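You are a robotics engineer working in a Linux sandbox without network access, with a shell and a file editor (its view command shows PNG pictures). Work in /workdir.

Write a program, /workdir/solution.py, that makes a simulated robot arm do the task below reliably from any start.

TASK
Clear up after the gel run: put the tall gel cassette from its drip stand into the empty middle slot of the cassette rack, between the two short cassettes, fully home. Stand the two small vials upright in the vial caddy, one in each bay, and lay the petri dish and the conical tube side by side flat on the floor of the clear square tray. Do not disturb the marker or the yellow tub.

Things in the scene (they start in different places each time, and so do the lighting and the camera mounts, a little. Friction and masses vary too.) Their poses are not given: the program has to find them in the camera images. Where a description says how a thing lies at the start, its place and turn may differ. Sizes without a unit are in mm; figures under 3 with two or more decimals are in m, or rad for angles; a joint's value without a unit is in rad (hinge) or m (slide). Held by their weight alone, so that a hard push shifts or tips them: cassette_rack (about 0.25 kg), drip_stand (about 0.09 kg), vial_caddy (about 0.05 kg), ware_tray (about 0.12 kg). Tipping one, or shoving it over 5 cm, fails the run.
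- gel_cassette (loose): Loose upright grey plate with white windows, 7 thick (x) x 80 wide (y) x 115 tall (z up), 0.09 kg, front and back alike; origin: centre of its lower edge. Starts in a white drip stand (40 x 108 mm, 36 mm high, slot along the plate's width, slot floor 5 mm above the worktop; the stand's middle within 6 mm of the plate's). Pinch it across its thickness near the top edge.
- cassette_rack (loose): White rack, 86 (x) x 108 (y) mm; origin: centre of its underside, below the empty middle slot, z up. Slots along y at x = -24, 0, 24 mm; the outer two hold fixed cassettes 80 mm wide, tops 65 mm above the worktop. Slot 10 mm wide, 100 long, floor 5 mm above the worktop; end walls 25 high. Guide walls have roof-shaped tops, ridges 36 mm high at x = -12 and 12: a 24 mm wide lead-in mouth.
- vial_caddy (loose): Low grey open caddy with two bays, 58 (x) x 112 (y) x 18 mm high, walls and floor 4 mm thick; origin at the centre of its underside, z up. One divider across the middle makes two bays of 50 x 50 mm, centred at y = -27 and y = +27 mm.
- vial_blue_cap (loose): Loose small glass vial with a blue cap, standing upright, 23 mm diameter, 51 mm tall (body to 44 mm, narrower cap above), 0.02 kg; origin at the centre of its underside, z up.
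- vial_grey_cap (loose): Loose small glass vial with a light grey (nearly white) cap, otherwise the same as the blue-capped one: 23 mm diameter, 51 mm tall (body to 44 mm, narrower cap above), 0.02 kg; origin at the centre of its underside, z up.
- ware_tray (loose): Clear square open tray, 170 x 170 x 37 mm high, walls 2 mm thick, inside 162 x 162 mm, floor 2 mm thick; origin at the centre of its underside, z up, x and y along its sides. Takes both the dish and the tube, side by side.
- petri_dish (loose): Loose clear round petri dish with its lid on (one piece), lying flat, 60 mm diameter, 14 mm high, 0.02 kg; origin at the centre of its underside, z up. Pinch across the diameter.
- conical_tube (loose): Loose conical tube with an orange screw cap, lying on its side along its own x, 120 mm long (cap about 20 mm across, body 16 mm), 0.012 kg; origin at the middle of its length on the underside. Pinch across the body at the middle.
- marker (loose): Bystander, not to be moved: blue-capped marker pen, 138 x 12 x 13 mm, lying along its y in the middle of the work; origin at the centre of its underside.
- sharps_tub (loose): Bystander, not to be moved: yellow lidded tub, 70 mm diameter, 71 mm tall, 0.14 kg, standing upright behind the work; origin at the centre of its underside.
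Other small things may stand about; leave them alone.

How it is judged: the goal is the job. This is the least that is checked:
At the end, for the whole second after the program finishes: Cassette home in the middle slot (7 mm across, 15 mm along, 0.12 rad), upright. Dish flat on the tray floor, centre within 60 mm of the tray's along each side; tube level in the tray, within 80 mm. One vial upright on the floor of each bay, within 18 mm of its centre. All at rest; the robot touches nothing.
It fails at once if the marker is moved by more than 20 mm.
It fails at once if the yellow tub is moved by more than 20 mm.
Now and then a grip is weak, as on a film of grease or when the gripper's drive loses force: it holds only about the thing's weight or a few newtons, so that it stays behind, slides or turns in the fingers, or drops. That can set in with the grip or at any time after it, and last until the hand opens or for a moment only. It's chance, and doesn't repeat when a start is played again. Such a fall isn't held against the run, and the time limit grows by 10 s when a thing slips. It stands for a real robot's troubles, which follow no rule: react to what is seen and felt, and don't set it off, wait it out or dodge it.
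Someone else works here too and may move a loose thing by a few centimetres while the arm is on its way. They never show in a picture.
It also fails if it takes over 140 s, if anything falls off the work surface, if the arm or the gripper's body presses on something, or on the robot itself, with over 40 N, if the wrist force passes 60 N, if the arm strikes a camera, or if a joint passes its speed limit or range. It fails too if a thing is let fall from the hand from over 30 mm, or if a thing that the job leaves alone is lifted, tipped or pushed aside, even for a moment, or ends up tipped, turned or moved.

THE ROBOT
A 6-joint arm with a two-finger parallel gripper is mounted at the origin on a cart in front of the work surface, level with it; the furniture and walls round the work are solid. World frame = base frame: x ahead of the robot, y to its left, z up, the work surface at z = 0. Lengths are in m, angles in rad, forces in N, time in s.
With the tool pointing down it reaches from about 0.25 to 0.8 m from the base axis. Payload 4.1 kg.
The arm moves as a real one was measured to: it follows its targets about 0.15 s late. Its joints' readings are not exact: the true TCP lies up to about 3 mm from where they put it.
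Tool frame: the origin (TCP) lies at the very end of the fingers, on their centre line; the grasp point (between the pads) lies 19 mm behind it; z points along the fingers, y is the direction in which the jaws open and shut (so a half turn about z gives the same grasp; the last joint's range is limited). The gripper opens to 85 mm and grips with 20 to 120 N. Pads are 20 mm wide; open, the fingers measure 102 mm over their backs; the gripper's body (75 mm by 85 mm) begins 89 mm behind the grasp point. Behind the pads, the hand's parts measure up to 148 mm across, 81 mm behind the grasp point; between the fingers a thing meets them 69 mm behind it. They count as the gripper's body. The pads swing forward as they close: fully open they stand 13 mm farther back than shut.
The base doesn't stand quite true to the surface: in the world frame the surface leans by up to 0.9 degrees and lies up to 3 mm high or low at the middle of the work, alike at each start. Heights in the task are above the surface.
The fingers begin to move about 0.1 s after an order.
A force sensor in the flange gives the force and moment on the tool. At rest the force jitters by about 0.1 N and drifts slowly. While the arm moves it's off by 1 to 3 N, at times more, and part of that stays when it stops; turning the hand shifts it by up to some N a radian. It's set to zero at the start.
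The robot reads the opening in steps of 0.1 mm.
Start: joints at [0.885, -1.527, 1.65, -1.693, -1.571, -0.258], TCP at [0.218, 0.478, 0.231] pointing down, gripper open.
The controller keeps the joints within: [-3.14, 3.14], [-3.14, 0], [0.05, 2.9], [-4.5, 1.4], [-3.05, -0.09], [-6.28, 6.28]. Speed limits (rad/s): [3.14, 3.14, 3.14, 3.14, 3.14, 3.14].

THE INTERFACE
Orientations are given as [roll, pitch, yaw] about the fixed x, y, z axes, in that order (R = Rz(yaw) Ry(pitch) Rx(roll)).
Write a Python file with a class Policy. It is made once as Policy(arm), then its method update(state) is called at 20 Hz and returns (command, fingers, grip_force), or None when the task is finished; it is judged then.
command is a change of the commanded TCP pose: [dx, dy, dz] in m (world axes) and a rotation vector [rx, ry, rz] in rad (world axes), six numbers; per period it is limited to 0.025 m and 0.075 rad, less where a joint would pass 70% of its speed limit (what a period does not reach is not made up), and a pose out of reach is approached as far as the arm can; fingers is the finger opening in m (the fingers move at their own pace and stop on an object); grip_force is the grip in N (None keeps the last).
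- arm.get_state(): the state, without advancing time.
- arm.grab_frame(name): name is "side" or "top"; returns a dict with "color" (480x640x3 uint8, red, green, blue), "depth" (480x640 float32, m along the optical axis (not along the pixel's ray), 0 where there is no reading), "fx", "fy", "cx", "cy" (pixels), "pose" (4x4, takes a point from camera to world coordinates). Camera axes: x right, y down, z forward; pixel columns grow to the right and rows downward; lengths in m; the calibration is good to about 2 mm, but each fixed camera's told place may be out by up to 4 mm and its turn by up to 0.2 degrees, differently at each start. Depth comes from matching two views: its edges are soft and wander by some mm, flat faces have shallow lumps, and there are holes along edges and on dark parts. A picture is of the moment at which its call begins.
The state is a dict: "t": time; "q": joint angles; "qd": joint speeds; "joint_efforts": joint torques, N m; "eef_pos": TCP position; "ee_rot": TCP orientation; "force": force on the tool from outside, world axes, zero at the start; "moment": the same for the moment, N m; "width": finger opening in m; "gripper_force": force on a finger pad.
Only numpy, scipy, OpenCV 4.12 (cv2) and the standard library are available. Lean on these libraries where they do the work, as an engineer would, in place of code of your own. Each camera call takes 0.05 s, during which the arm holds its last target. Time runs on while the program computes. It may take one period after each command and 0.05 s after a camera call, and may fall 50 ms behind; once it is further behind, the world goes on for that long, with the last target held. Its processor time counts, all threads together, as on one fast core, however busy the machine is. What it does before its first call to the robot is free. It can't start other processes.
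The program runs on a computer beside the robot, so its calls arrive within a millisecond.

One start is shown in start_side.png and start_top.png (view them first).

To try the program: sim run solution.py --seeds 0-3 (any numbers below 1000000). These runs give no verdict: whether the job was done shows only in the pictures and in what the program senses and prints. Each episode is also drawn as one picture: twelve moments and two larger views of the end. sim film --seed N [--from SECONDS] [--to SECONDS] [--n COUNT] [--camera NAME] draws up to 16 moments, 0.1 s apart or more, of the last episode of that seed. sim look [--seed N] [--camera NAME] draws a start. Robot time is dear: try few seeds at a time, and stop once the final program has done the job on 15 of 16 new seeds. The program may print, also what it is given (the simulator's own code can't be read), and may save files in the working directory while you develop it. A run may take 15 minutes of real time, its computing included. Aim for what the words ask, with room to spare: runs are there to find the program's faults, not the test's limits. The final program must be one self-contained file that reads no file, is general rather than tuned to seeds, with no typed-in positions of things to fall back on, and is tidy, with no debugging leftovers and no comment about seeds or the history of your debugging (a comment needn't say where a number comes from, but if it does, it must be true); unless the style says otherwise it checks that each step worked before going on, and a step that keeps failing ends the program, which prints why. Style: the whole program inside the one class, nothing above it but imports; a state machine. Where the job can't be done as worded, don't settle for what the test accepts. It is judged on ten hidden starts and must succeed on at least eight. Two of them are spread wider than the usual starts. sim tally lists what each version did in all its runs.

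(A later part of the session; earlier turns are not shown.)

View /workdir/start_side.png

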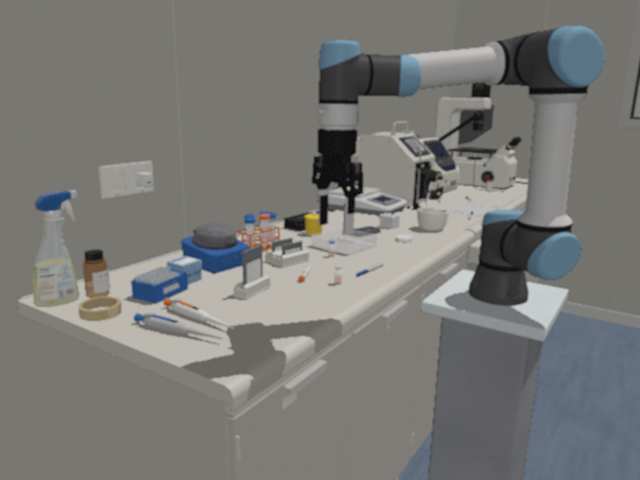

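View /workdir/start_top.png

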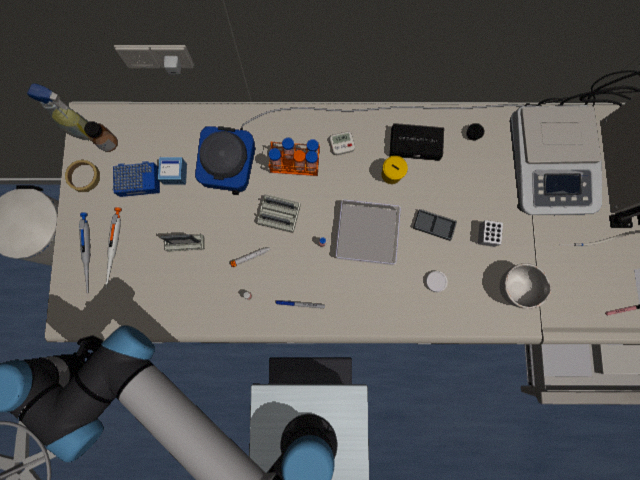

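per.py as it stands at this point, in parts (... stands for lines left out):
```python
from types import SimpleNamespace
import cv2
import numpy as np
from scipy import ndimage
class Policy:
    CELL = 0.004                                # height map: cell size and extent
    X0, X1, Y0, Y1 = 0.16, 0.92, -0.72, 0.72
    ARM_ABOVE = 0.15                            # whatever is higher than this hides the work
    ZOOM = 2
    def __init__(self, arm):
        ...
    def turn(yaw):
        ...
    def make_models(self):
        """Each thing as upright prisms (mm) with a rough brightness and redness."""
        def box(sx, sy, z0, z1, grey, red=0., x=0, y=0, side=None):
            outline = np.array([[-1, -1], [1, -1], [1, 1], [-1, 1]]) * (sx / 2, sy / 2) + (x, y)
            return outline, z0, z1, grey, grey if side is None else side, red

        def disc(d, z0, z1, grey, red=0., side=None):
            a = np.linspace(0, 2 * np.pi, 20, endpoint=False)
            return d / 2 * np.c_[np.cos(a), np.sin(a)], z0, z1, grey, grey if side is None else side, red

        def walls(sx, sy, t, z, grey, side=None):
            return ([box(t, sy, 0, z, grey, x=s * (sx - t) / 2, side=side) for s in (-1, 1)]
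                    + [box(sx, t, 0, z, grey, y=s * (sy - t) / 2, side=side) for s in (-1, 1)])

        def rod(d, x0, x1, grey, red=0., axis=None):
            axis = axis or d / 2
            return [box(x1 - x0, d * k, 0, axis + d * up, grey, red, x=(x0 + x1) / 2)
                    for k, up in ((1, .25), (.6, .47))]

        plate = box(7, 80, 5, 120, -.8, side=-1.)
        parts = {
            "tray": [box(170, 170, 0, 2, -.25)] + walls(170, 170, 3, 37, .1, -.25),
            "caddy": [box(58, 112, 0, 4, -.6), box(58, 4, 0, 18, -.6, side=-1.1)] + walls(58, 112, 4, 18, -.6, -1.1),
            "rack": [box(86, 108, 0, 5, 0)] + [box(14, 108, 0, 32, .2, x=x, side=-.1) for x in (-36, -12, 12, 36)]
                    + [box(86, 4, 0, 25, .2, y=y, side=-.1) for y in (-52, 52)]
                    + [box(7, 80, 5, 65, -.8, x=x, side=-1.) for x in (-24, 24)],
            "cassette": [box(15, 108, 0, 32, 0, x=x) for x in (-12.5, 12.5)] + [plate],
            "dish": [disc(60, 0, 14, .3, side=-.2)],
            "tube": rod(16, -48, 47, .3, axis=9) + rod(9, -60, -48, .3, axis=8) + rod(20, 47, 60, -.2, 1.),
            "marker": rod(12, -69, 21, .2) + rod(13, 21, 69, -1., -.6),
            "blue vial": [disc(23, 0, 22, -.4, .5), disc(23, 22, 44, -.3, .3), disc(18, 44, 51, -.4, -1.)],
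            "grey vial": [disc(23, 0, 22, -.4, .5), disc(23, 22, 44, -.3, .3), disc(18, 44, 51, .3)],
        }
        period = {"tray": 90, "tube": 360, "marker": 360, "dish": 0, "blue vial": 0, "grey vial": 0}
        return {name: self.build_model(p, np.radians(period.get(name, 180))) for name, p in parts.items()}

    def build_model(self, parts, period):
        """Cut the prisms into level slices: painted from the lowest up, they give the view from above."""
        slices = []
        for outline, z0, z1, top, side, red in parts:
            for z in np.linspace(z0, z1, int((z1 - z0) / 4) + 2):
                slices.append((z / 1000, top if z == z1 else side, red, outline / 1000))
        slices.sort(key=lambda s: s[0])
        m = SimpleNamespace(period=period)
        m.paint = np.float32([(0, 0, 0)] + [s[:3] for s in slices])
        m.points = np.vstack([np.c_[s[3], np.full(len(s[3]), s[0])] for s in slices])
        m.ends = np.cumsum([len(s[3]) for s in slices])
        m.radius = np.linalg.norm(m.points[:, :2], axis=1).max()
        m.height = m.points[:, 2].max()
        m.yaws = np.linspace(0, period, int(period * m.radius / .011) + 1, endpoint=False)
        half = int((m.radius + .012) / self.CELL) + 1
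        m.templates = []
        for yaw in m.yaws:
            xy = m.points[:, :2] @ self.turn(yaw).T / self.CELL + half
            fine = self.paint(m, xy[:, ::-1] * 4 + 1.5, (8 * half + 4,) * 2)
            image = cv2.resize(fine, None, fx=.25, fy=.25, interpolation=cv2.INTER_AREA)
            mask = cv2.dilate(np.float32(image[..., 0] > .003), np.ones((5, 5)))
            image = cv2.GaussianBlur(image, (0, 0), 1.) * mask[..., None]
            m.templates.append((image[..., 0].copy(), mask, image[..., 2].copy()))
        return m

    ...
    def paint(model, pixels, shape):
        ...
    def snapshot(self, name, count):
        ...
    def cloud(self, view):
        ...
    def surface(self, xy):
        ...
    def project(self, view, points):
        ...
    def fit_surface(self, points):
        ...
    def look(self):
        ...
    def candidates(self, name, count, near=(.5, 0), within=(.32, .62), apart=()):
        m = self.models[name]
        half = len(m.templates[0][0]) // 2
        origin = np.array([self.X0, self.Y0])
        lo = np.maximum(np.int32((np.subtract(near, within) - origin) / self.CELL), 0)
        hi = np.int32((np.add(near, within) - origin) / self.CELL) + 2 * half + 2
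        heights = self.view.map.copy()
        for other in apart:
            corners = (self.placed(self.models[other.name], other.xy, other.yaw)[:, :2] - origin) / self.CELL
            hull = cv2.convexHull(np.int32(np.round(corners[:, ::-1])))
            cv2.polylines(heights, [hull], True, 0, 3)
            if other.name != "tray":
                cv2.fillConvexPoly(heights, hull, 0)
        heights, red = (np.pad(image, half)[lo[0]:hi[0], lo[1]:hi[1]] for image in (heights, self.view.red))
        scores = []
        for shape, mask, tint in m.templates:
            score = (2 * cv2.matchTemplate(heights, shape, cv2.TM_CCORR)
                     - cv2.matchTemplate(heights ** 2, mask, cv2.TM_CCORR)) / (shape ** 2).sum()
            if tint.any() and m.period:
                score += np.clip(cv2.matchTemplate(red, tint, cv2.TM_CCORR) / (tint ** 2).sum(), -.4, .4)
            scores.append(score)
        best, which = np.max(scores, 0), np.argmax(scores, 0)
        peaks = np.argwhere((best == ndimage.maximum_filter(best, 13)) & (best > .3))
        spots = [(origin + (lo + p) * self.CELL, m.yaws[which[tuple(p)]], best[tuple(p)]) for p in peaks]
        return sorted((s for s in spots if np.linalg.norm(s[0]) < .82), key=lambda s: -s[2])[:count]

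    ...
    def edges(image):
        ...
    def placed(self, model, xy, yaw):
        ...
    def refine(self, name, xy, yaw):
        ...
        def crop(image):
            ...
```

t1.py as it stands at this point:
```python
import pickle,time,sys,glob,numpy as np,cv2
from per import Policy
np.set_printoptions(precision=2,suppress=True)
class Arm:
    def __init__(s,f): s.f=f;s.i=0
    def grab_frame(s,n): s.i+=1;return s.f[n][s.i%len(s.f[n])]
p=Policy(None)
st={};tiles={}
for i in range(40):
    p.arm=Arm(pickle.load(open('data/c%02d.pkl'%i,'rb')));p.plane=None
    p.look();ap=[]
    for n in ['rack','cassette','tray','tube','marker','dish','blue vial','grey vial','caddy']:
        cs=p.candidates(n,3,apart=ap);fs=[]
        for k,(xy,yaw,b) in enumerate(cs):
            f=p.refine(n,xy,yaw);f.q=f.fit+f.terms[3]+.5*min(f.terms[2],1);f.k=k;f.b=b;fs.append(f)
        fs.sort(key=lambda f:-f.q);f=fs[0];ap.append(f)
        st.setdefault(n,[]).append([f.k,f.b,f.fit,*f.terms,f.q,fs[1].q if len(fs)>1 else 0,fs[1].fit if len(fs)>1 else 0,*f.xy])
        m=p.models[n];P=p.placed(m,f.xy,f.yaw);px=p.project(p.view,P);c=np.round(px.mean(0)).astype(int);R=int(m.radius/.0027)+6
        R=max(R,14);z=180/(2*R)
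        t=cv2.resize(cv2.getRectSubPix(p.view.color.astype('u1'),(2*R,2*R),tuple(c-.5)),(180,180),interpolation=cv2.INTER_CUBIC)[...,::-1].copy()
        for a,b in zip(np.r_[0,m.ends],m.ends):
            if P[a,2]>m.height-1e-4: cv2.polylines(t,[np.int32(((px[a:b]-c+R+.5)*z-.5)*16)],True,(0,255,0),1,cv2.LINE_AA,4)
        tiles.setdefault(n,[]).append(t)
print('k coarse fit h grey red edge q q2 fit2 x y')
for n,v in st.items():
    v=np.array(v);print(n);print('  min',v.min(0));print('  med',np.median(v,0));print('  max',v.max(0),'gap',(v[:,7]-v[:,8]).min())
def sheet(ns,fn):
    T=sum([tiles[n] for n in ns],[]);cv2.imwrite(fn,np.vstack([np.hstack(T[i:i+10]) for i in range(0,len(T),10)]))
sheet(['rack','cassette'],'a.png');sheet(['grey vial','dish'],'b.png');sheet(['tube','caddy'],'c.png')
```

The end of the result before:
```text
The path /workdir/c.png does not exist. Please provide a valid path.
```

```bash
cd /workdir; sed -i 's/(best > .3)/(best > .1)/; s/walls(170, 170, 3, 37/walls(170, 170, 4, 37/' per.py; sed -i 's/cs=p.candidates(n,3,apart=ap);fs=\[\]/cs=p.candidates(n,3,apart=ap);fs=[]\n        if not cs: print("none",i,n);continue/' t1.py; python3 t1.py
```

```text
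k coarse fit h grey red edge q q2 fit2 x y
rack
  min [ 0.    0.93  0.85  0.83  0.35  0.    0.56  1.48 -0.67 -0.72  0.43 -0.43]
  med [0.   0.96 0.9  0.89 0.62 0.   0.76 1.66 0.12 0.14 0.55 0.05]
  max [0.   0.98 0.95 0.93 0.73 0.   0.9  1.81 0.57 0.33 0.66 0.46] gap 1.208756923675537
cassette
  min [ 0.    0.51  0.23  0.28  0.06  0.    0.13  0.46  0.23  0.01  0.37 -0.61]
  med [0.   0.81 0.89 0.84 0.69 0.   0.77 1.67 0.49 0.29 0.54 0.04]
  max [2.   0.93 0.96 0.94 0.85 0.   0.92 1.85 0.67 0.43 0.67 0.43] gap 0.00193747878074646
tray
  min [ 0.    0.5   0.55  0.52 -0.5   0.    0.62  1.17 -0.38 -0.46  0.44 -0.45]
  med [ 0.    0.69  0.65  0.61  0.64  0.    0.74  1.41  0.22 -0.04  0.56 -0.1 ]
  max [0.   0.82 0.75 0.7  1.3  0.   0.87 1.55 0.75 0.31 0.68 0.44] gap 0.7756020426750183
tube
  min [ 0.    1.11  0.58  0.66 -0.11  0.35  0.52  1.45 -0.01 -0.48  0.33 -0.42]
  med [ 0.    1.27  0.79  0.75  0.17  0.52  0.68  1.71  0.37 -0.    0.42  0.12]
  max [0.   1.32 0.86 0.83 1.23 0.65 0.81 1.96 1.   0.58 0.56 0.39] gap 0.6823064088821411
marker
  min [ 0.    0.89  0.31  0.57  0.46  0.23  0.54  1.25 -0.09 -0.71  0.36 -0.11]
  med [ 0.    1.12  0.56  0.69  0.6   0.6   0.79  1.6   0.58  0.05  0.39 -0.  ]
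  max [0.   1.26 0.71 0.79 0.66 0.69 0.9  1.81 0.9  0.43 0.46 0.09] gap 0.6261191368103027
dish
  min [ 0.    0.87  0.69  0.79 -0.41  0.    0.45  1.3  -0.07 -0.25  0.33 -0.39]
  med [ 0.    0.93  0.84  0.94  0.3   0.    0.63  1.49  0.54  0.05  0.43 -0.06]
  max [0.   0.96 0.9  1.14 1.88 0.   1.01 1.83 1.02 0.39 0.55 0.39] gap 0.5508341789245605
blue vial
  min [ 0.    0.84  0.7   0.68  0.99  0.39  0.52  1.53  1.1   0.54  0.31 -0.39]
  med [ 0.    0.92  0.87  0.75  1.48  0.74  0.71  1.91  1.37  0.87  0.45 -0.14]
  max [1.   0.96 0.92 0.83 1.95 0.82 0.85 2.11 1.54 0.95 0.55 0.32] gap 0.1692664623260498
grey vial
  min [ 0.    0.85  0.53  0.59  0.51  0.24  0.39  1.19  0.03 -0.01  0.34 -0.38]
  med [0.   0.92 0.84 0.74 0.99 0.4  0.57 1.61 0.34 0.35 0.44 0.13]
  max [0.   0.96 0.94 0.82 1.41 0.63 0.77 1.8  0.75 0.64 0.52 0.41] gap 0.9694432318210602
caddy
  min [ 0.    0.69  0.26  0.52  0.57  0.    0.71  1.18 -1.41 -1.53  0.44 -0.4 ]
  med [ 0.    0.79  0.47  0.62  0.85  0.    0.87  1.28 -0.08 -0.17  0.57 -0.07]
  max [0.   0.87 0.62 0.73 1.04 0.   1.01 1.51 0.5  0.14 0.7  0.45] gap 0.7732933163642883
```

View /workdir/a.png

View /workdir/b.png

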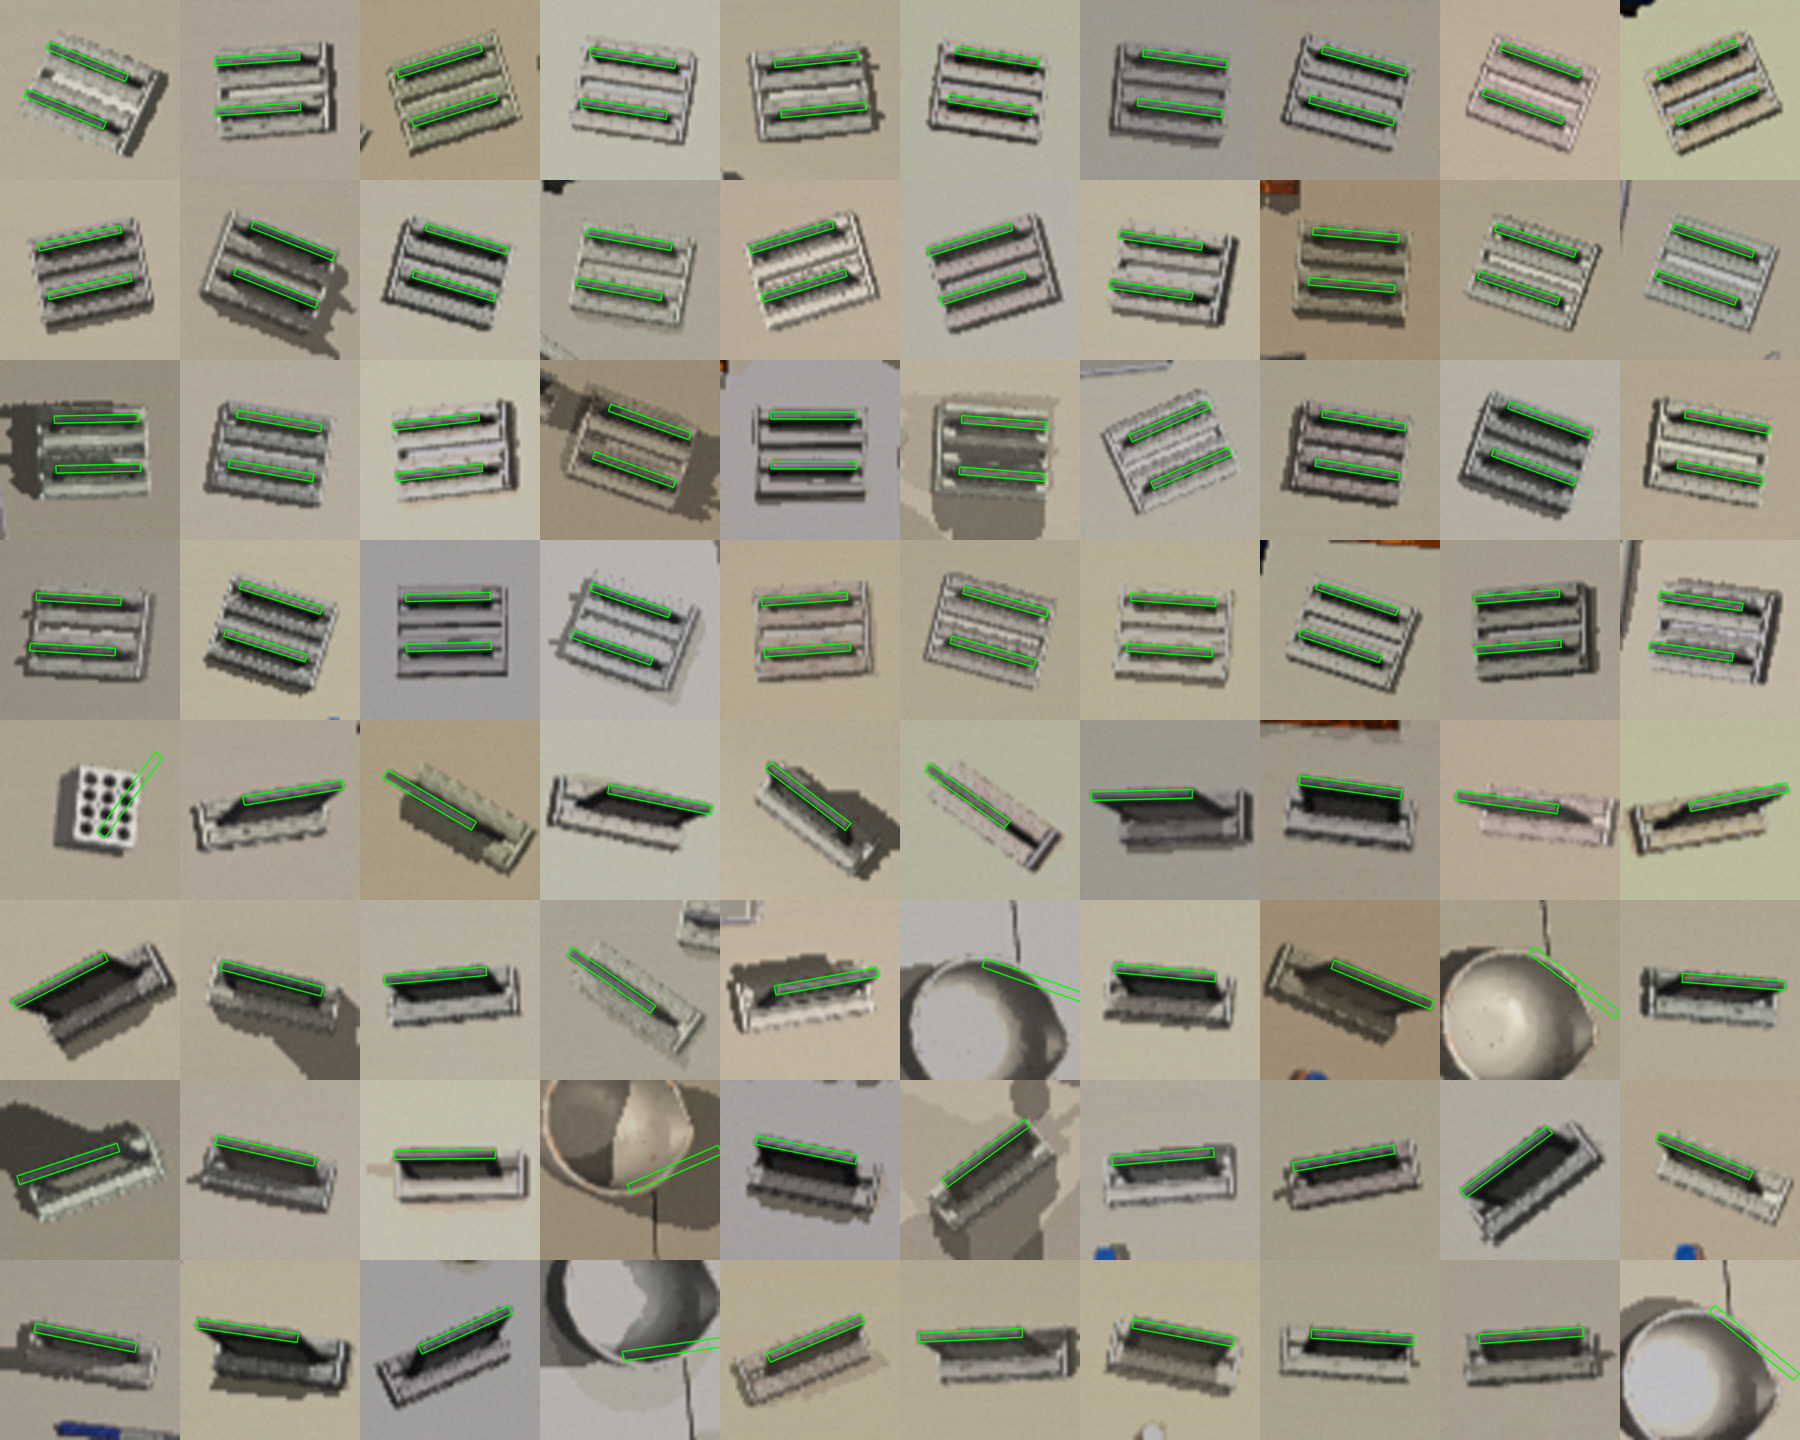

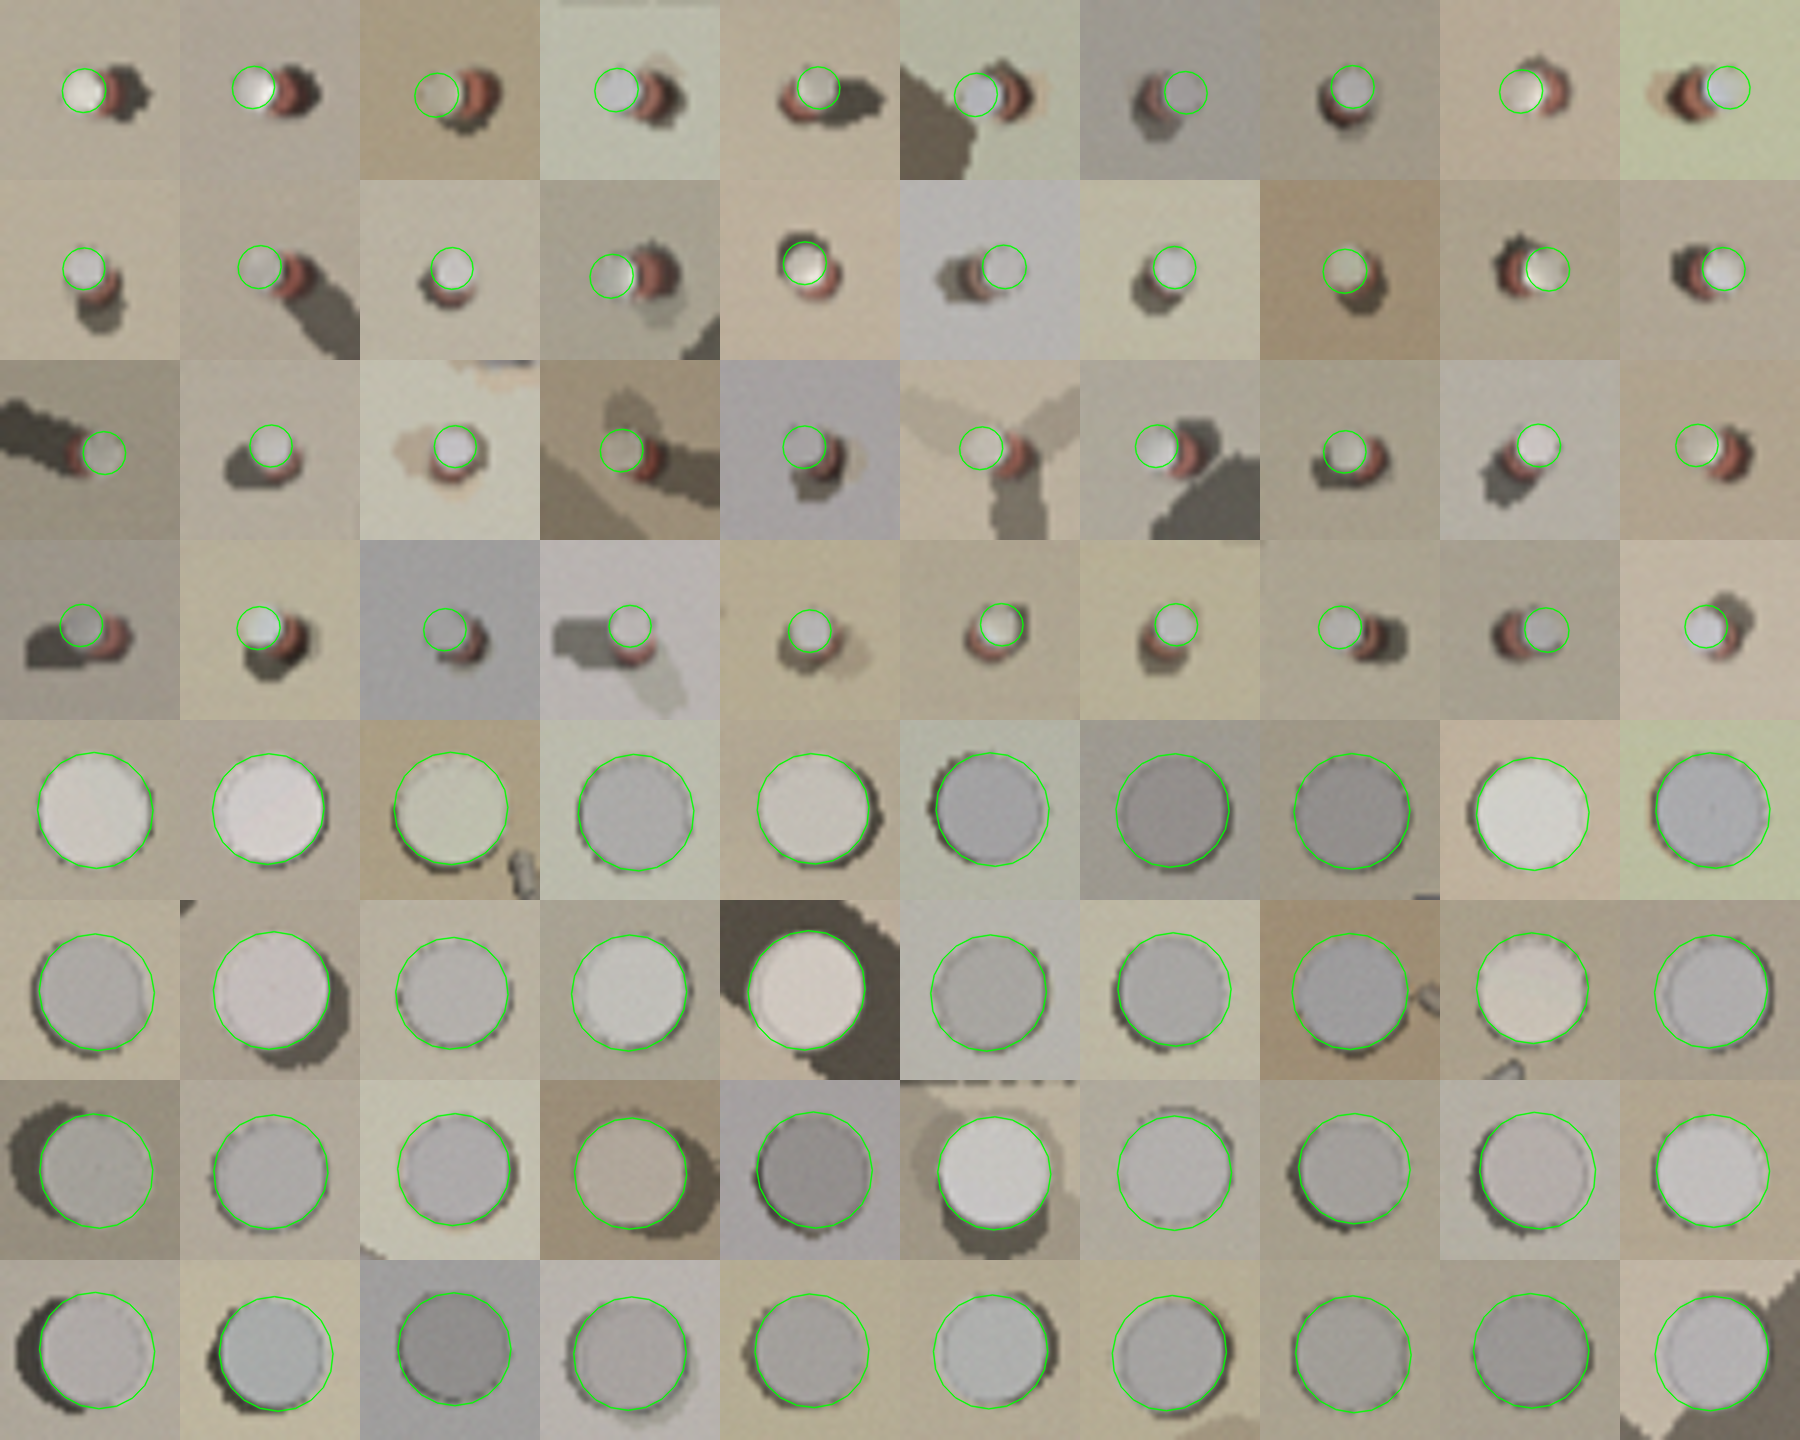

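```bash
cd /workdir; python3 - <<'E'
s=open('per.py').read()
s=s.replace("        heights = self.view.map.copy()\n","        heights = np.minimum(self.view.map, self.CAP)\n")
s=s.replace("            image = cv2.resize(fine,","            fine[..., 0] = np.minimum(fine[..., 0], self.CAP)\n            image = cv2.resize(fine,")
s=s.replace("    ZOOM = 2\n","    ZOOM = 2\n    CAP = .05\n")
open('per.py','w').write(s)
E
python3 t1.py | grep -A3 -E "^(rack|cass|blue|grey)"
cat > exp.py <<'E'
import numpy as np
from scipy.spatial.transform import Rotation as R
np.set_printoptions(precision=4,suppress=True,linewidth=200)
class Policy:
    def __init__(s,arm): s.arm=arm;s.g=s.run();s.w=.085;s.f=40;s.p=None;s.log=[]
    def update(s,st):
        s.st=st
        if s.p is None: s.p=st['eef_pos'].copy()
        s.log.append(np.r_[st['t'],s.p,st['eef_pos'],st['force'],st['width'],st['gripper_force'],s.w,st['moment'],st['ee_rot']])
        try: d=next(s.g)
        except StopIteration: np.save('exp.npy',s.log);return None
        d=np.r_[d,np.zeros(6)][:6];s.p+=d[:3];return d,s.w,s.f
    def go(s,p,T,yaw=0):
        p0=s.p.copy();n=int(T*20);a0=0
        for i in range(1,n+1):
            a=.5-.5*np.cos(np.pi*i/n);yield np.r_[(np.array(p)-p0)*(a-a0),0,0,yaw*(a-a0)];a0=a
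    def wait(s,T):
        for i in range(int(T*20)): yield np.zeros(3)
    def touch(s,v):
        f0=s.st['force'].copy()
        while s.st['force'][2]-f0[2]<4 and s.p[2]>-.03: yield np.array([0,0,-v/20])
        yield from s.wait(.4)
        print('touch',s.w,s.st['t'],s.p,s.st['eef_pos'],s.st['force']-f0)
    def run(s):
        yield from s.go([.36,.36,.1],1.,-1.)
        yield from s.wait(.5)
        for w,z in((.085,.005),(.06,.012),(.04,.012),(0.,.012)):
            s.w=w
            yield from s.go([.36,.36,z],.7);yield from s.wait(.4)
            yield from s.touch(.015)
            yield from s.go([.36,.36,.02],.3)
        s.w=.085
        yield from s.wait(1)
E
sim run exp.py --seeds 0-0; python3 -c "
import numpy as np;np.set_printoptions(precision=1,suppress=True,linewidth=200,threshold=99999)
a=np.load('exp.npy');print(np.c_[a[:,0]*20,a[:,[1,3,4,6]]*1000,a[:,7:10],a[:,10]*1000,a[:,11],a[:,12]*1000][np.r_[0:130,185:len(a)]])"
```

```text
rack
  min [ 0.    0.89  0.85  0.83  0.35  0.    0.56  1.48 -2.78 -2.75  0.43 -0.43]
  med [ 0.    0.93  0.9   0.89  0.62  0.    0.76  1.66  0.02 -0.03  0.55  0.05]
  max [0.   0.96 0.95 0.93 0.73 0.   0.9  1.81 0.57 0.33 0.66 0.46] gap 1.208756923675537
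cassette
  min [ 0.    0.62  0.04  0.06  0.04  0.    0.1   0.28  0.23 -0.03  0.39 -0.54]
  med [0.   0.78 0.9  0.86 0.71 0.   0.78 1.68 0.39 0.27 0.55 0.06]
  max [2.   0.86 0.96 0.94 0.89 0.   0.94 1.85 0.67 0.45 0.7  0.55] gap 0.040783628821372986
--
blue vial
  min [ 0.    0.83  0.7   0.68  0.99  0.39  0.52  1.53  1.1   0.54  0.31 -0.39]
  med [ 0.    0.92  0.87  0.75  1.48  0.74  0.71  1.91  1.37  0.87  0.45 -0.14]
  max [1.   0.96 0.92 0.83 1.95 0.82 0.85 2.11 1.54 0.95 0.55 0.32] gap 0.1692664623260498
grey vial
  min [ 0.    0.85  0.53  0.59  0.51  0.24  0.39  1.19 -0.04  0.02  0.34 -0.38]
  med [0.   0.92 0.84 0.74 0.99 0.4  0.57 1.61 0.34 0.35 0.44 0.13]
  max [0.   0.97 0.94 0.82 1.41 0.63 0.77 1.8  0.75 0.64 0.52 0.41] gap 0.9694432318210602
seed 0: stopped at 10.40 s: the force at the wrist passed 60 N (10.4 s)
  peaks (forces smoothed over 0.04 s; joint_speed as a share of its limit): {'wrist_N': 60.06, 'joint_speed': 0.29}
  printed:
    touch 0.085 4.45 [ 0.36    0.36   -0.0167] [ 0.3604  0.3601 -0.015 ] [-20.907   -9.0977  50.1099]
    touch 0.06 7.65 [ 0.36   0.36  -0.009] [ 0.3603  0.3601 -0.0072] [-21.0335 -10.6669  51.7006]
seed 0 drawn, picture: /workdir/pics/film_41_0.png
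1 run
Traceback (most recent call last):
  File "<string>", line 3, in <module>
    a=np.load('exp.npy');print(np.c_[a[:,0]*20,a[:,[1,3,4,6]]*1000,a[:,7:10],a[:,10]*1000,a[:,11],a[:,12]*1000][np.r_[0:130,185:len(a)]])
FileNotFoundError: [Errno 2] No such file or directory: 'exp.npy'
```

```bash
cd /workdir; python3 - <<'E'
s=open('exp.py').read()
s=s.replace("        try: d=next","        np.save('exp.npy',s.log)\n        try: d=next")
s=s.replace("<4 and","<2 and").replace("        yield from s.wait(.4)\n        print('touch',s.w,s.st['t'],s.p,s.st['eef_pos'],s.st['force']-f0)","        print('touch',s.w,s.st['t'],s.p,s.st['eef_pos'],s.st['force']-f0)\n        yield np.array([0,0,s.st['eef_pos'][2]+.001-s.p[2]])\n        yield from s.wait(.3)")
s=s.replace("((.085,.005),(.06,.012),(.04,.012),(0.,.012))","((.085,-.010),(.04,0.001),(0.,.003))").replace("s.touch(.015)","s.touch(.008)").replace("s.wait(1)","s.wait(.7)")
open('exp.py','w').write(s)
E
sim run exp.py --seeds 0-0; python3 -c "
import numpy as np;np.set_printoptions(precision=1,suppress=True,linewidth=200,threshold=99999)
a=np.load('exp.npy');print(np.c_[a[:,0]*20,a[:,[1,3,4,6]]*1000,a[:,7:10],a[:,10]*1000,a[:,11],a[:,12]*1000])"
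```

```text
seed 0: ran (10.9 s)
  peaks (forces smoothed over 0.04 s; joint_speed as a share of its limit): {'wrist_N': 19.89, 'joint_speed': 0.29}
  printed:
    touch 0.085 3.3 [ 0.36    0.36   -0.0156] [ 0.36    0.36   -0.0144] [-1.0146 -0.767   5.2576]
    touch 0.04 5.75 [ 0.36    0.36   -0.0046] [ 0.3601  0.36   -0.0033] [-4.8804 -2.9818 14.3269]
    touch 0.0 8.25 [ 0.36   0.36  -0.003] [ 0.36    0.36   -0.0018] [-1.8236 -1.2524  7.2537]
seed 0 drawn, picture: /workdir/pics/film_42_0.png
1 run
[[  0.  217.8 231.2 217.8 231.2   0.    0.    0.   85.4   0.   85. ]
 [  1.  218.7 230.3 217.8 231.2  -0.1   0.    0.1  85.4   0.   85. ]
 [  2.  221.3 227.9 218.  231.   -0.5   0.1   0.4  85.4   0.   85. ]
 [  3.  225.5 224.  218.8 230.3  -0.8   0.9   0.7  85.    0.   85. ]
 [  4.  231.4 218.6 220.6 228.7  -1.7   1.4   0.5  85.    0.   85. ]
 [  5.  238.6 211.9 223.8 225.8  -0.5   0.9   0.8  85.    0.   85. ]
 [  6.  247.1 204.1 228.4 221.6  -1.2   0.8   1.4  85.    0.   85. ]
 [  7.  256.6 195.3 234.4 216.2  -0.2   2.5   1.8  85.    0.   85. ]
 [  8.  266.9 185.8 241.7 209.5  -0.8   0.5   1.5  85.    0.   85. ]
 [  9.  277.8 175.8 250.2 201.7   1.    0.4   1.5  85.    0.   85. ]
 [ 10.  288.9 165.6 259.6 193.1   1.1  -0.    1.   85.    0.   85. ]
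 [ 11.  300.  155.3 269.8 183.8   1.5   0.2  -1.   85.    0.   85. ]
 [ 12.  310.9 145.3 280.3 174.    1.2  -1.    0.4  85.    0.   85. ]
 [ 13.  321.2 135.8 291.1 164.    2.3   0.3   0.3  85.    0.   85. ]
 [ 14.  330.7 127.  301.9 154.2   2.1  -1.7   0.1  85.    0.   85. ]
 [ 15.  339.2 119.2 312.2 144.6   2.   -2.9   0.8  85.    0.   85. ]
 [ 16.  346.4 112.5 322.  135.4   3.5  -2.2  -0.8  85.    0.   85. ]
 [ 17.  352.3 107.1 331.  127.1   4.9  -4.   -0.1  85.    0.   85. ]
 [ 18.  356.5 103.2 338.9 119.7   4.3  -3.9  -0.7  85.    0.   85. ]
 [ 19.  359.1 100.8 345.6 113.4   4.5  -4.5  -1.   85.    0.   85. ]
 [ 20.  360.  100.  350.9 108.4   5.3  -3.8  -1.2  85.    0.   85. ]
 [ 21.  360.  100.  354.7 104.8   5.2  -4.1  -0.6  85.    0.   85. ]
 [ 22.  360.  100.  357.2 102.6   5.2  -4.1  -0.6  85.    0.   85. ]
 [ 23.  360.  100.  358.5 101.3   5.2  -3.9  -0.4  85.    0.   85. ]
 [ 24.  360.  100.  359.2 100.6   5.2  -3.3  -0.3  85.    0.   85. ]
 [ 25.  360.  100.  359.6 100.3   4.7  -3.9  -0.   85.    0.   85. ]
 [ 26.  360.  100.  359.8 100.2   4.7  -4.    0.3  85.    0.   85. ]
 [ 27.  360.  100.  359.9 100.1   4.8  -4.1   0.3  85.    0.   85. ]
 [ 28.  360.  100.  360.  100.1   4.7  -3.6   0.1  85.    0.   85. ]
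 [ 29.  360.  100.  360.  100.    4.6  -3.7   0.3  85.    0.   85. ]
 [ 30.  360.  100.  360.  100.    4.5  -3.7   0.2  85.    0.   85. ]
 [ 31.  360.   98.6 360.  100.    4.8  -3.8   0.3  85.    0.   85. ]
 [ 32.  360.   94.6 360.   99.8   4.7  -3.3   0.4  85.    0.   85. ]
 [ 33.  360.   88.  360.1  98.6   5.2  -3.3   1.2  85.    0.   85. ]
 [ 34.  360.   79.3 360.2  95.7   4.7  -4.    1.1  85.    0.   85. ]
 [ 35.  360.   68.9 360.3  91.1   5.2  -3.4   0.8  85.    0.   85. ]
 [ 36.  360.   57.2 360.4  84.3   4.6  -3.8   1.   85.    0.   85. ]
 [ 37.  360.   45.  360.4  75.7   5.5  -3.9   0.7  85.    0.   85. ]
 [ 38.  360.   32.8 360.5  65.6   5.4  -4.1   0.8  85.    0.   85. ]
 [ 39.  360.   21.1 360.5  54.5   6.1  -3.7   0.1  85.    0.   85. ]
 [ 40.  360.   10.7 360.5  43.    4.9  -4.1   0.4  85.    0.   85. ]
 [ 41.  360.    2.  360.4  31.5   6.   -4.    0.   85.    0.   85. ]
 [ 42.  360.   -4.6 360.3  20.8   4.7  -3.9   0.2  85.    0.   85. ]
 [ 43.  360.   -8.6 360.2  11.3   4.4  -3.3  -1.   85.    0.   85. ]
 [ 44.  360.  -10.  360.    3.5   4.   -4.   -0.7  85.    0.   85. ]
 [ 45.  360.  -10.  359.9  -2.3   4.9  -3.9  -0.4  85.    0.   85. ]
 [ 46.  360.  -10.  359.8  -5.9   4.6  -3.3  -0.3  85.    0.   85. ]
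 [ 47.  360.  -10.  359.9  -7.8   5.1  -4.2  -0.3  85.    0.   85. ]
 [ 48.  360.  -10.  359.9  -8.9   4.8  -3.8  -0.4  85.    0.   85. ]
 [ 49.  360.  -10.  359.9  -9.5   4.7  -3.7  -0.1  85.    0.   85. ]
 [ 50.  360.  -10.  360.   -9.7   4.8  -4.    0.2  85.    0.   85. ]
 [ 51.  360.  -10.  360.   -9.9   4.9  -4.1  -0.1  85.    0.   85. ]
 [ 52.  360.  -10.  360.   -9.9   4.9  -3.9   0.2  85.    0.   85. ]
 [ 53.  360.  -10.4 360.  -10.    5.2  -4.   -0.   85.    0.   85. ]
 [ 54.  360.  -10.8 360.  -10.1   5.   -3.8   0.   85.    0.   85. ]
 [ 55.  360.  -11.2 360.  -10.3   4.7  -3.9   0.1  85.    0.   85. ]
 [ 56.  360.  -11.6 360.  -10.6   5.2  -4.    0.   85.    0.   85. ]
 [ 57.  360.  -12.  360.  -10.9   4.8  -4.3   0.2  85.    0.   85. ]
 [ 58.  360.  -12.4 360.  -11.3   5.3  -4.2   0.2  85.    0.   85. ]
 [ 59.  360.  -12.8 360.  -11.7   5.1  -3.9   0.3  85.    0.   85. ]
 [ 60.  360.  -13.2 360.  -12.1   5.   -4.4   0.2  85.    0.   85. ]
 [ 61.  360.  -13.6 360.  -12.5   5.3  -4.    0.2  85.    0.   85. ]
 [ 62.  360.  -14.  360.  -12.9   5.4  -3.6   0.2  85.    0.   85. ]
 [ 63.  360.  -14.4 360.  -13.3   5.3  -4.1  -0.3  85.    0.   85. ]
 [ 64.  360.  -14.8 360.  -13.6   5.   -4.2   0.2  85.    0.   85. ]
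 [ 65.  360.  -15.2 360.  -14.    5.2  -4.2   0.5  85.    0.   85. ]
 [ 66.  360.  -15.6 360.  -14.4   3.9  -4.7   5.5  85.    2.9  85. ]
 [ 67.  360.  -13.4 360.1 -14.6  -1.   -6.5  16.1  85.    7.8  85. ]
 [ 68.  360.  -13.4 360.  -14.4   2.5  -4.8   4.4  85.    2.   85. ]
 [ 69.  360.  -13.4 360.  -14.1   4.8  -3.9   0.2  85.    0.   85. ]
 [ 70.  360.  -13.4 360.  -13.9   4.8  -3.6   0.2  85.    0.   85. ]
 [ 71.  360.  -13.4 360.  -13.7   4.8  -3.9   0.2  85.    0.   85. ]
 [ 72.  360.  -13.4 360.  -13.6   4.5  -3.7  -0.   85.    0.   85. ]
 [ 73.  360.  -13.4 360.  -13.5   4.6  -3.7   0.   85.    0.   85. ]
 [ 74.  360.  -11.2 360.  -13.5   4.7  -3.7  -0.2  85.    0.   85. ]
 [ 75.  360.   -5.1 359.9 -13.    4.8  -3.7  -1.2  85.    0.   85. ]
 [ 76.  360.    3.3 359.8 -11.3   5.   -4.2  -1.2  85.    0.   85. ]
 [ 77.  360.   11.6 359.8  -7.4   5.1  -4.2  -1.3  85.    0.   85. ]
 [ 78.  360.   17.8 359.8  -1.5   5.   -4.4  -1.7  85.    0.   85. ]
 [ 79.  360.   20.  360.    5.1   4.9  -3.6  -0.5  85.    0.   85. ]
 [ 80.  360.   19.8 360.2  11.    4.2  -3.3   0.2  85.    0.   40. ]
 [ 81.  360.   19.1 360.3  15.1   5.   -3.9   0.3  85.    0.   40. ]
 [ 82.  360.   17.9 360.3  17.3   5.   -4.2  -0.1  79.    0.   40. ]
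 [ 83.  360.   16.4 360.2  18.    4.8  -3.7  -0.2  71.7   0.   40. ]
 [ 84.  360.   14.6 360.2  17.9   5.1  -3.9  -0.1  64.1   0.   40. ]
 [ 85.  360.   12.6 360.1  17.    5.3  -4.1   0.1  56.6   0.   40. ]
 [ 86.  360.   10.5 360.1  15.7   5.2  -4.   -0.1  49.1   0.   40. ]
 [ 87.  360.    8.4 360.1  14.    4.8  -4.4  -0.4  41.7   0.   40. ]
 [ 88.  360.    6.4 360.   12.1   4.4  -3.8   0.2  40.1   0.   40. ]
 [ 89.  360.    4.6 360.   10.2   5.2  -3.7  -0.1  40.    0.   40. ]
 [ 90.  360.    3.1 360.    8.2   5.1  -4.    0.3  40.    0.   40. ]
 [ 91.  360.    1.9 360.    6.3   5.2  -3.5   0.1  40.    0.   40. ]
 [ 92.  360.    1.2 360.    4.7   5.1  -3.7   0.1  40.    0.   40. ]
 [ 93.  360.    1.  360.    3.3   5.   -3.8  -0.1  40.    0.   40. ]
 [ 94.  360.    1.  359.9   2.3   4.6  -3.8   0.3  40.    0.   40. ]
 [ 95.  360.    1.  359.9   1.7   4.8  -4.3   0.5  40.    0.   40. ]
 [ 96.  360.    1.  360.    1.4   4.9  -3.9  -0.   40.    0.   40. ]
 [ 97.  360.    1.  360.    1.2   4.9  -4.2   0.   40.    0.   40. ]
 [ 98.  360.    1.  360.    1.1   5.   -3.8   0.1  40.    0.   40. ]
 [ 99.  360.    1.  360.    1.1   4.9  -3.8   0.1  40.    0.   40. ]
 [100.  360.    1.  360.    1.    4.7  -3.8   0.3  40.    0.   40. ]
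 [101.  360.    1.  360.    1.    4.6  -3.9   0.3  40.    0.   40. ]
 [102.  360.    0.6 360.    1.    4.8  -4.    0.1  40.    0.   40. ]
 [103.  360.    0.2 360.    0.9   4.5  -4.    0.1  40.    0.   40. ]
 [104.  360.   -0.2 360.    0.7   4.5  -4.1   0.   40.    0.   40. ]
 [105.  360.   -0.6 360.    0.4   4.6  -4.6   0.3  40.    0.   40. ]
 [106.  360.   -1.  360.    0.1   5.1  -3.9   0.   40.    0.   40. ]
 [107.  360.   -1.4 360.   -0.3   5.   -3.6   0.7  40.    0.   40. ]
 [108.  360.   -1.8 360.   -0.7   4.7  -3.6  -0.1  40.    0.   40. ]
 [109.  360.   -2.2 360.   -1.1   4.8  -4.    0.5  40.    0.   40. ]
 [110.  360.   -2.6 360.   -1.4   4.6  -4.1   0.   40.    0.   40. ]
 [111.  360.   -3.  360.   -1.9   5.   -4.    0.7  40.    0.   40. ]
 [112.  360.   -3.4 360.   -2.2   4.7  -4.2   0.2  40.    0.   40. ]
 [113.  360.   -3.8 360.   -2.6   4.6  -3.8   0.5  40.    0.   40. ]
 [114.  360.   -4.2 360.   -3.    4.7  -4.    0.2  40.    0.   40. ]
 [115.  360.   -4.6 360.1  -3.3  -0.3  -6.9  14.6  40.    7.2  40. ]
 [116.  360.   -2.3 360.1  -3.3  -3.5  -8.3  21.9  40.   10.9  40. ]
 [117.  360.   -2.3 360.   -3.2   0.9  -6.2   8.5  40.    4.2  40. ]
 [118.  360.   -2.3 360.   -3.    5.   -4.2   0.3  40.    0.   40. ]
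 [119.  360.   -2.3 360.   -2.7   5.3  -4.2   0.1  40.    0.   40. ]
 [120.  360.   -2.3 360.   -2.5   5.4  -3.9   0.3  40.    0.   40. ]
 [121.  360.   -2.3 360.   -2.4   4.9  -4.1   0.2  40.    0.   40. ]
 [122.  360.   -2.3 360.   -2.3   5.   -3.6   0.1  40.    0.   40. ]
 [123.  360.   -0.8 360.   -2.3   5.2  -4.   -0.3  40.    0.   40. ]
 [124.  360.    3.3 359.9  -2.    5.1  -3.9  -0.4  40.    0.   40. ]
 [125.  360.    8.9 359.9  -0.8   4.6  -4.   -0.9  40.    0.   40. ]
 [126.  360.   14.4 359.8   1.8   4.3  -4.3  -1.   40.    0.   40. ]
 [127.  360.   18.5 359.9   5.7   4.8  -4.   -0.2  40.    0.   40. ]
 [128.  360.   20.  360.   10.1   4.7  -4.1  -0.6  40.    0.   40. ]
 [129.  360.   19.8 360.1  14.    4.8  -3.6   0.   40.    0.    0. ]
 [130.  360.   19.2 360.2  16.7   4.5  -3.9   0.1  40.    0.    0. ]
 [131.  360.   18.1 360.2  18.2   4.6  -4.2  -0.2  34.1   0.    0. ]
 [132.  360.   16.8 360.2  18.5   4.9  -4.   -0.2  26.6   0.    0. ]
 [133.  360.   15.2 360.1  18.2   4.9  -3.9  -0.4  19.1   0.    0. ]
 [134.  360.   13.4 360.1  17.4   5.3  -3.7   0.   11.5   0.    0. ]
 [135.  360.   11.5 360.1  16.2   5.   -3.7   0.4   4.1   0.    0. ]
 [136.  360.    9.6 360.1  14.7   4.5  -3.9   0.2   0.1   0.    0. ]
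 [137.  360.    7.8 360.   13.    5.4  -3.9   0.5   0.    0.    0. ]
 [138.  360.    6.2 360.   11.2   4.5  -4.    1.3   0.    0.    0. ]
 [139.  360.    4.9 360.    9.4   4.6  -3.9   0.7   0.    0.    0. ]
 [140.  360.    3.8 360.    7.8   4.7  -3.6   0.2   0.    0.    0. ]
 [141.  360.    3.2 360.    6.3   4.9  -4.3   0.4   0.    0.    0. ]
 [142.  360.    3.  360.    5.1   4.9  -3.5   0.4   0.    0.    0. ]
 [143.  360.    3.  360.    4.2   4.8  -3.7   0.4   0.    0.    0. ]
 [144.  360.    3.  360.    3.6   4.9  -3.5   0.1   0.    0.    0. ]
 [145.  360.    3.  360.    3.3   4.9  -3.8  -0.1   0.    0.    0. ]
 [146.  360.    3.  360.    3.2   5.1  -3.8   0.2   0.    0.    0. ]
 [147.  360.    3.  360.    3.1   5.3  -3.5   0.5   0.    0.    0. ]
 [148.  360.    3.  360.    3.    5.1  -4.    0.3   0.    0.    0. ]
 [149.  360.    3.  360.    3.    5.3  -4.    0.3   0.    0.    0. ]
 [150.  360.    3.  360.    3.    5.2  -4.1   0.2   0.    0.    0. ]
 [151.  360.    2.6 360.    3.    5.1  -3.9   0.4   0.    0.    0. ]
 [152.  360.    2.2 360.    2.9   5.1  -3.9   0.3   0.    0.    0. ]
 [153.  360.    1.8 360.    2.7   5.1  -4.    0.3   0.    0.    0. ]
 [154.  360.    1.4 360.    2.5   5.1  -3.8   0.2   0.    0.    0. ]
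 [155.  360.    1.  360.    2.1   5.   -3.7   0.1   0.    0.    0. ]
 [156.  360.    0.6 360.    1.7   5.4  -3.5   0.2   0.    0.    0. ]
 [157.  360.    0.2 360.    1.3   5.2  -3.9   0.2   0.    0.    0. ]
 [158.  360.   -0.2 360.    1.    5.1  -3.6   0.3   0.    0.    0. ]
 [159.  360.   -0.6 360.    0.6   5.1  -3.7   0.3   0.    0.    0. ]
 [160.  360.   -1.  360.    0.1   4.9  -3.8   0.4   0.    0.    0. ]
 [161.  360.   -1.4 360.   -0.2   5.2  -3.5   0.1   0.    0.    0. ]
 [162.  360.   -1.8 360.   -0.6   5.4  -3.4   0.6   0.    0.    0. ]
 [163.  360.   -2.2 360.   -1.    4.9  -3.7   0.5   0.    0.    0. ]
 [164.  360.   -2.6 360.   -1.4   5.   -3.9   0.4   0.    0.    0. ]
 [165.  360.   -3.  360.   -1.8   3.4  -5.4   7.5   0.    3.7   0. ]
 [166.  360.   -0.8 360.1  -1.9  -1.6  -8.   17.5   0.    8.6   0. ]
 [167.  360.   -0.8 360.   -1.8   2.7  -5.4   4.3   0.    1.7   0. ]
 [168.  360.   -0.8 360.   -1.5   4.8  -4.2   0.4   0.    0.    0. ]
 [169.  360.   -0.8 360.   -1.2   4.8  -3.8   0.7   0.    0.    0. ]
 [170.  360.   -0.8 360.   -1.1   5.1  -3.8   0.3   0.    0.    0. ]
 [171.  360.   -0.8 360.   -0.9   4.8  -3.9   0.1   0.    0.    0. ]
 [172.  360.   -0.8 360.   -0.9   4.9  -4.    0.3   0.    0.    0. ]
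 [173.  360.    0.6 360.   -0.9   5.   -4.2  -0.1   0.    0.    0. ]
 [174.  360.    4.4 359.9  -0.6   5.   -4.   -0.3   0.    0.    0. ]
 [175.  360.    9.6 359.9   0.5   5.3  -3.7  -0.9   0.    0.    0. ]
 [176.  360.   14.8 359.8   2.9   5.2  -3.8  -1.2   0.    0.    0. ]
 [177.  360.   18.6 359.9   6.6   4.5  -3.7  -1.2   0.    0.    0. ]
 [178.  360.   20.  360.   10.7   4.8  -4.5  -0.6   0.    0.    0. ]
 [179.  360.   20.  360.1  14.4   3.8  -4.5  -0.1   0.    0.   85. ]
 [180.  360.   20.  360.2  17.    4.7  -4.3   0.4   0.    0.   85. ]
 [181.  360.   20.  360.2  18.5   4.5  -4.4  -0.4   5.9   0.   85. ]
 [182.  360.   20.  360.1  19.2   4.6  -3.9  -0.4  13.4   0.   85. ]
 [183.  360.   20.  360.1  19.6   4.9  -4.1  -0.4  21.    0.   85. ]
 [184.  360.   20.  360.   19.8   4.8  -4.1  -0.5  28.4   0.   85. ]
 [185.  360.   20.  360.   19.9   4.7  -4.   -0.2  35.9   0.   85. ]
 [186.  360.   20.  360.   20.    4.9  -4.1  -0.3  43.4   0.   85. ]
 [187.  360.   20.  360.   20.    5.   -4.1  -0.3  51.    0.   85. ]
 [188.  360.   20.  360.   20.    5.1  -4.1  -0.3  58.4   0.   85. ]
 [189.  360.   20.  360.   20.    4.9  -4.   -0.4  65.9   0.   85. ]
 [190.  360.   20.  360.   20.    4.7  -4.1  -0.4  73.4   0.   85. ]
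 [191.  360.   20.  360.   20.    4.8  -4.   -0.1  81.    0.   85. ]
 [192.  360.   20.  360.   20.    4.9  -4.   -0.3  84.9   0.   85. ]]
```

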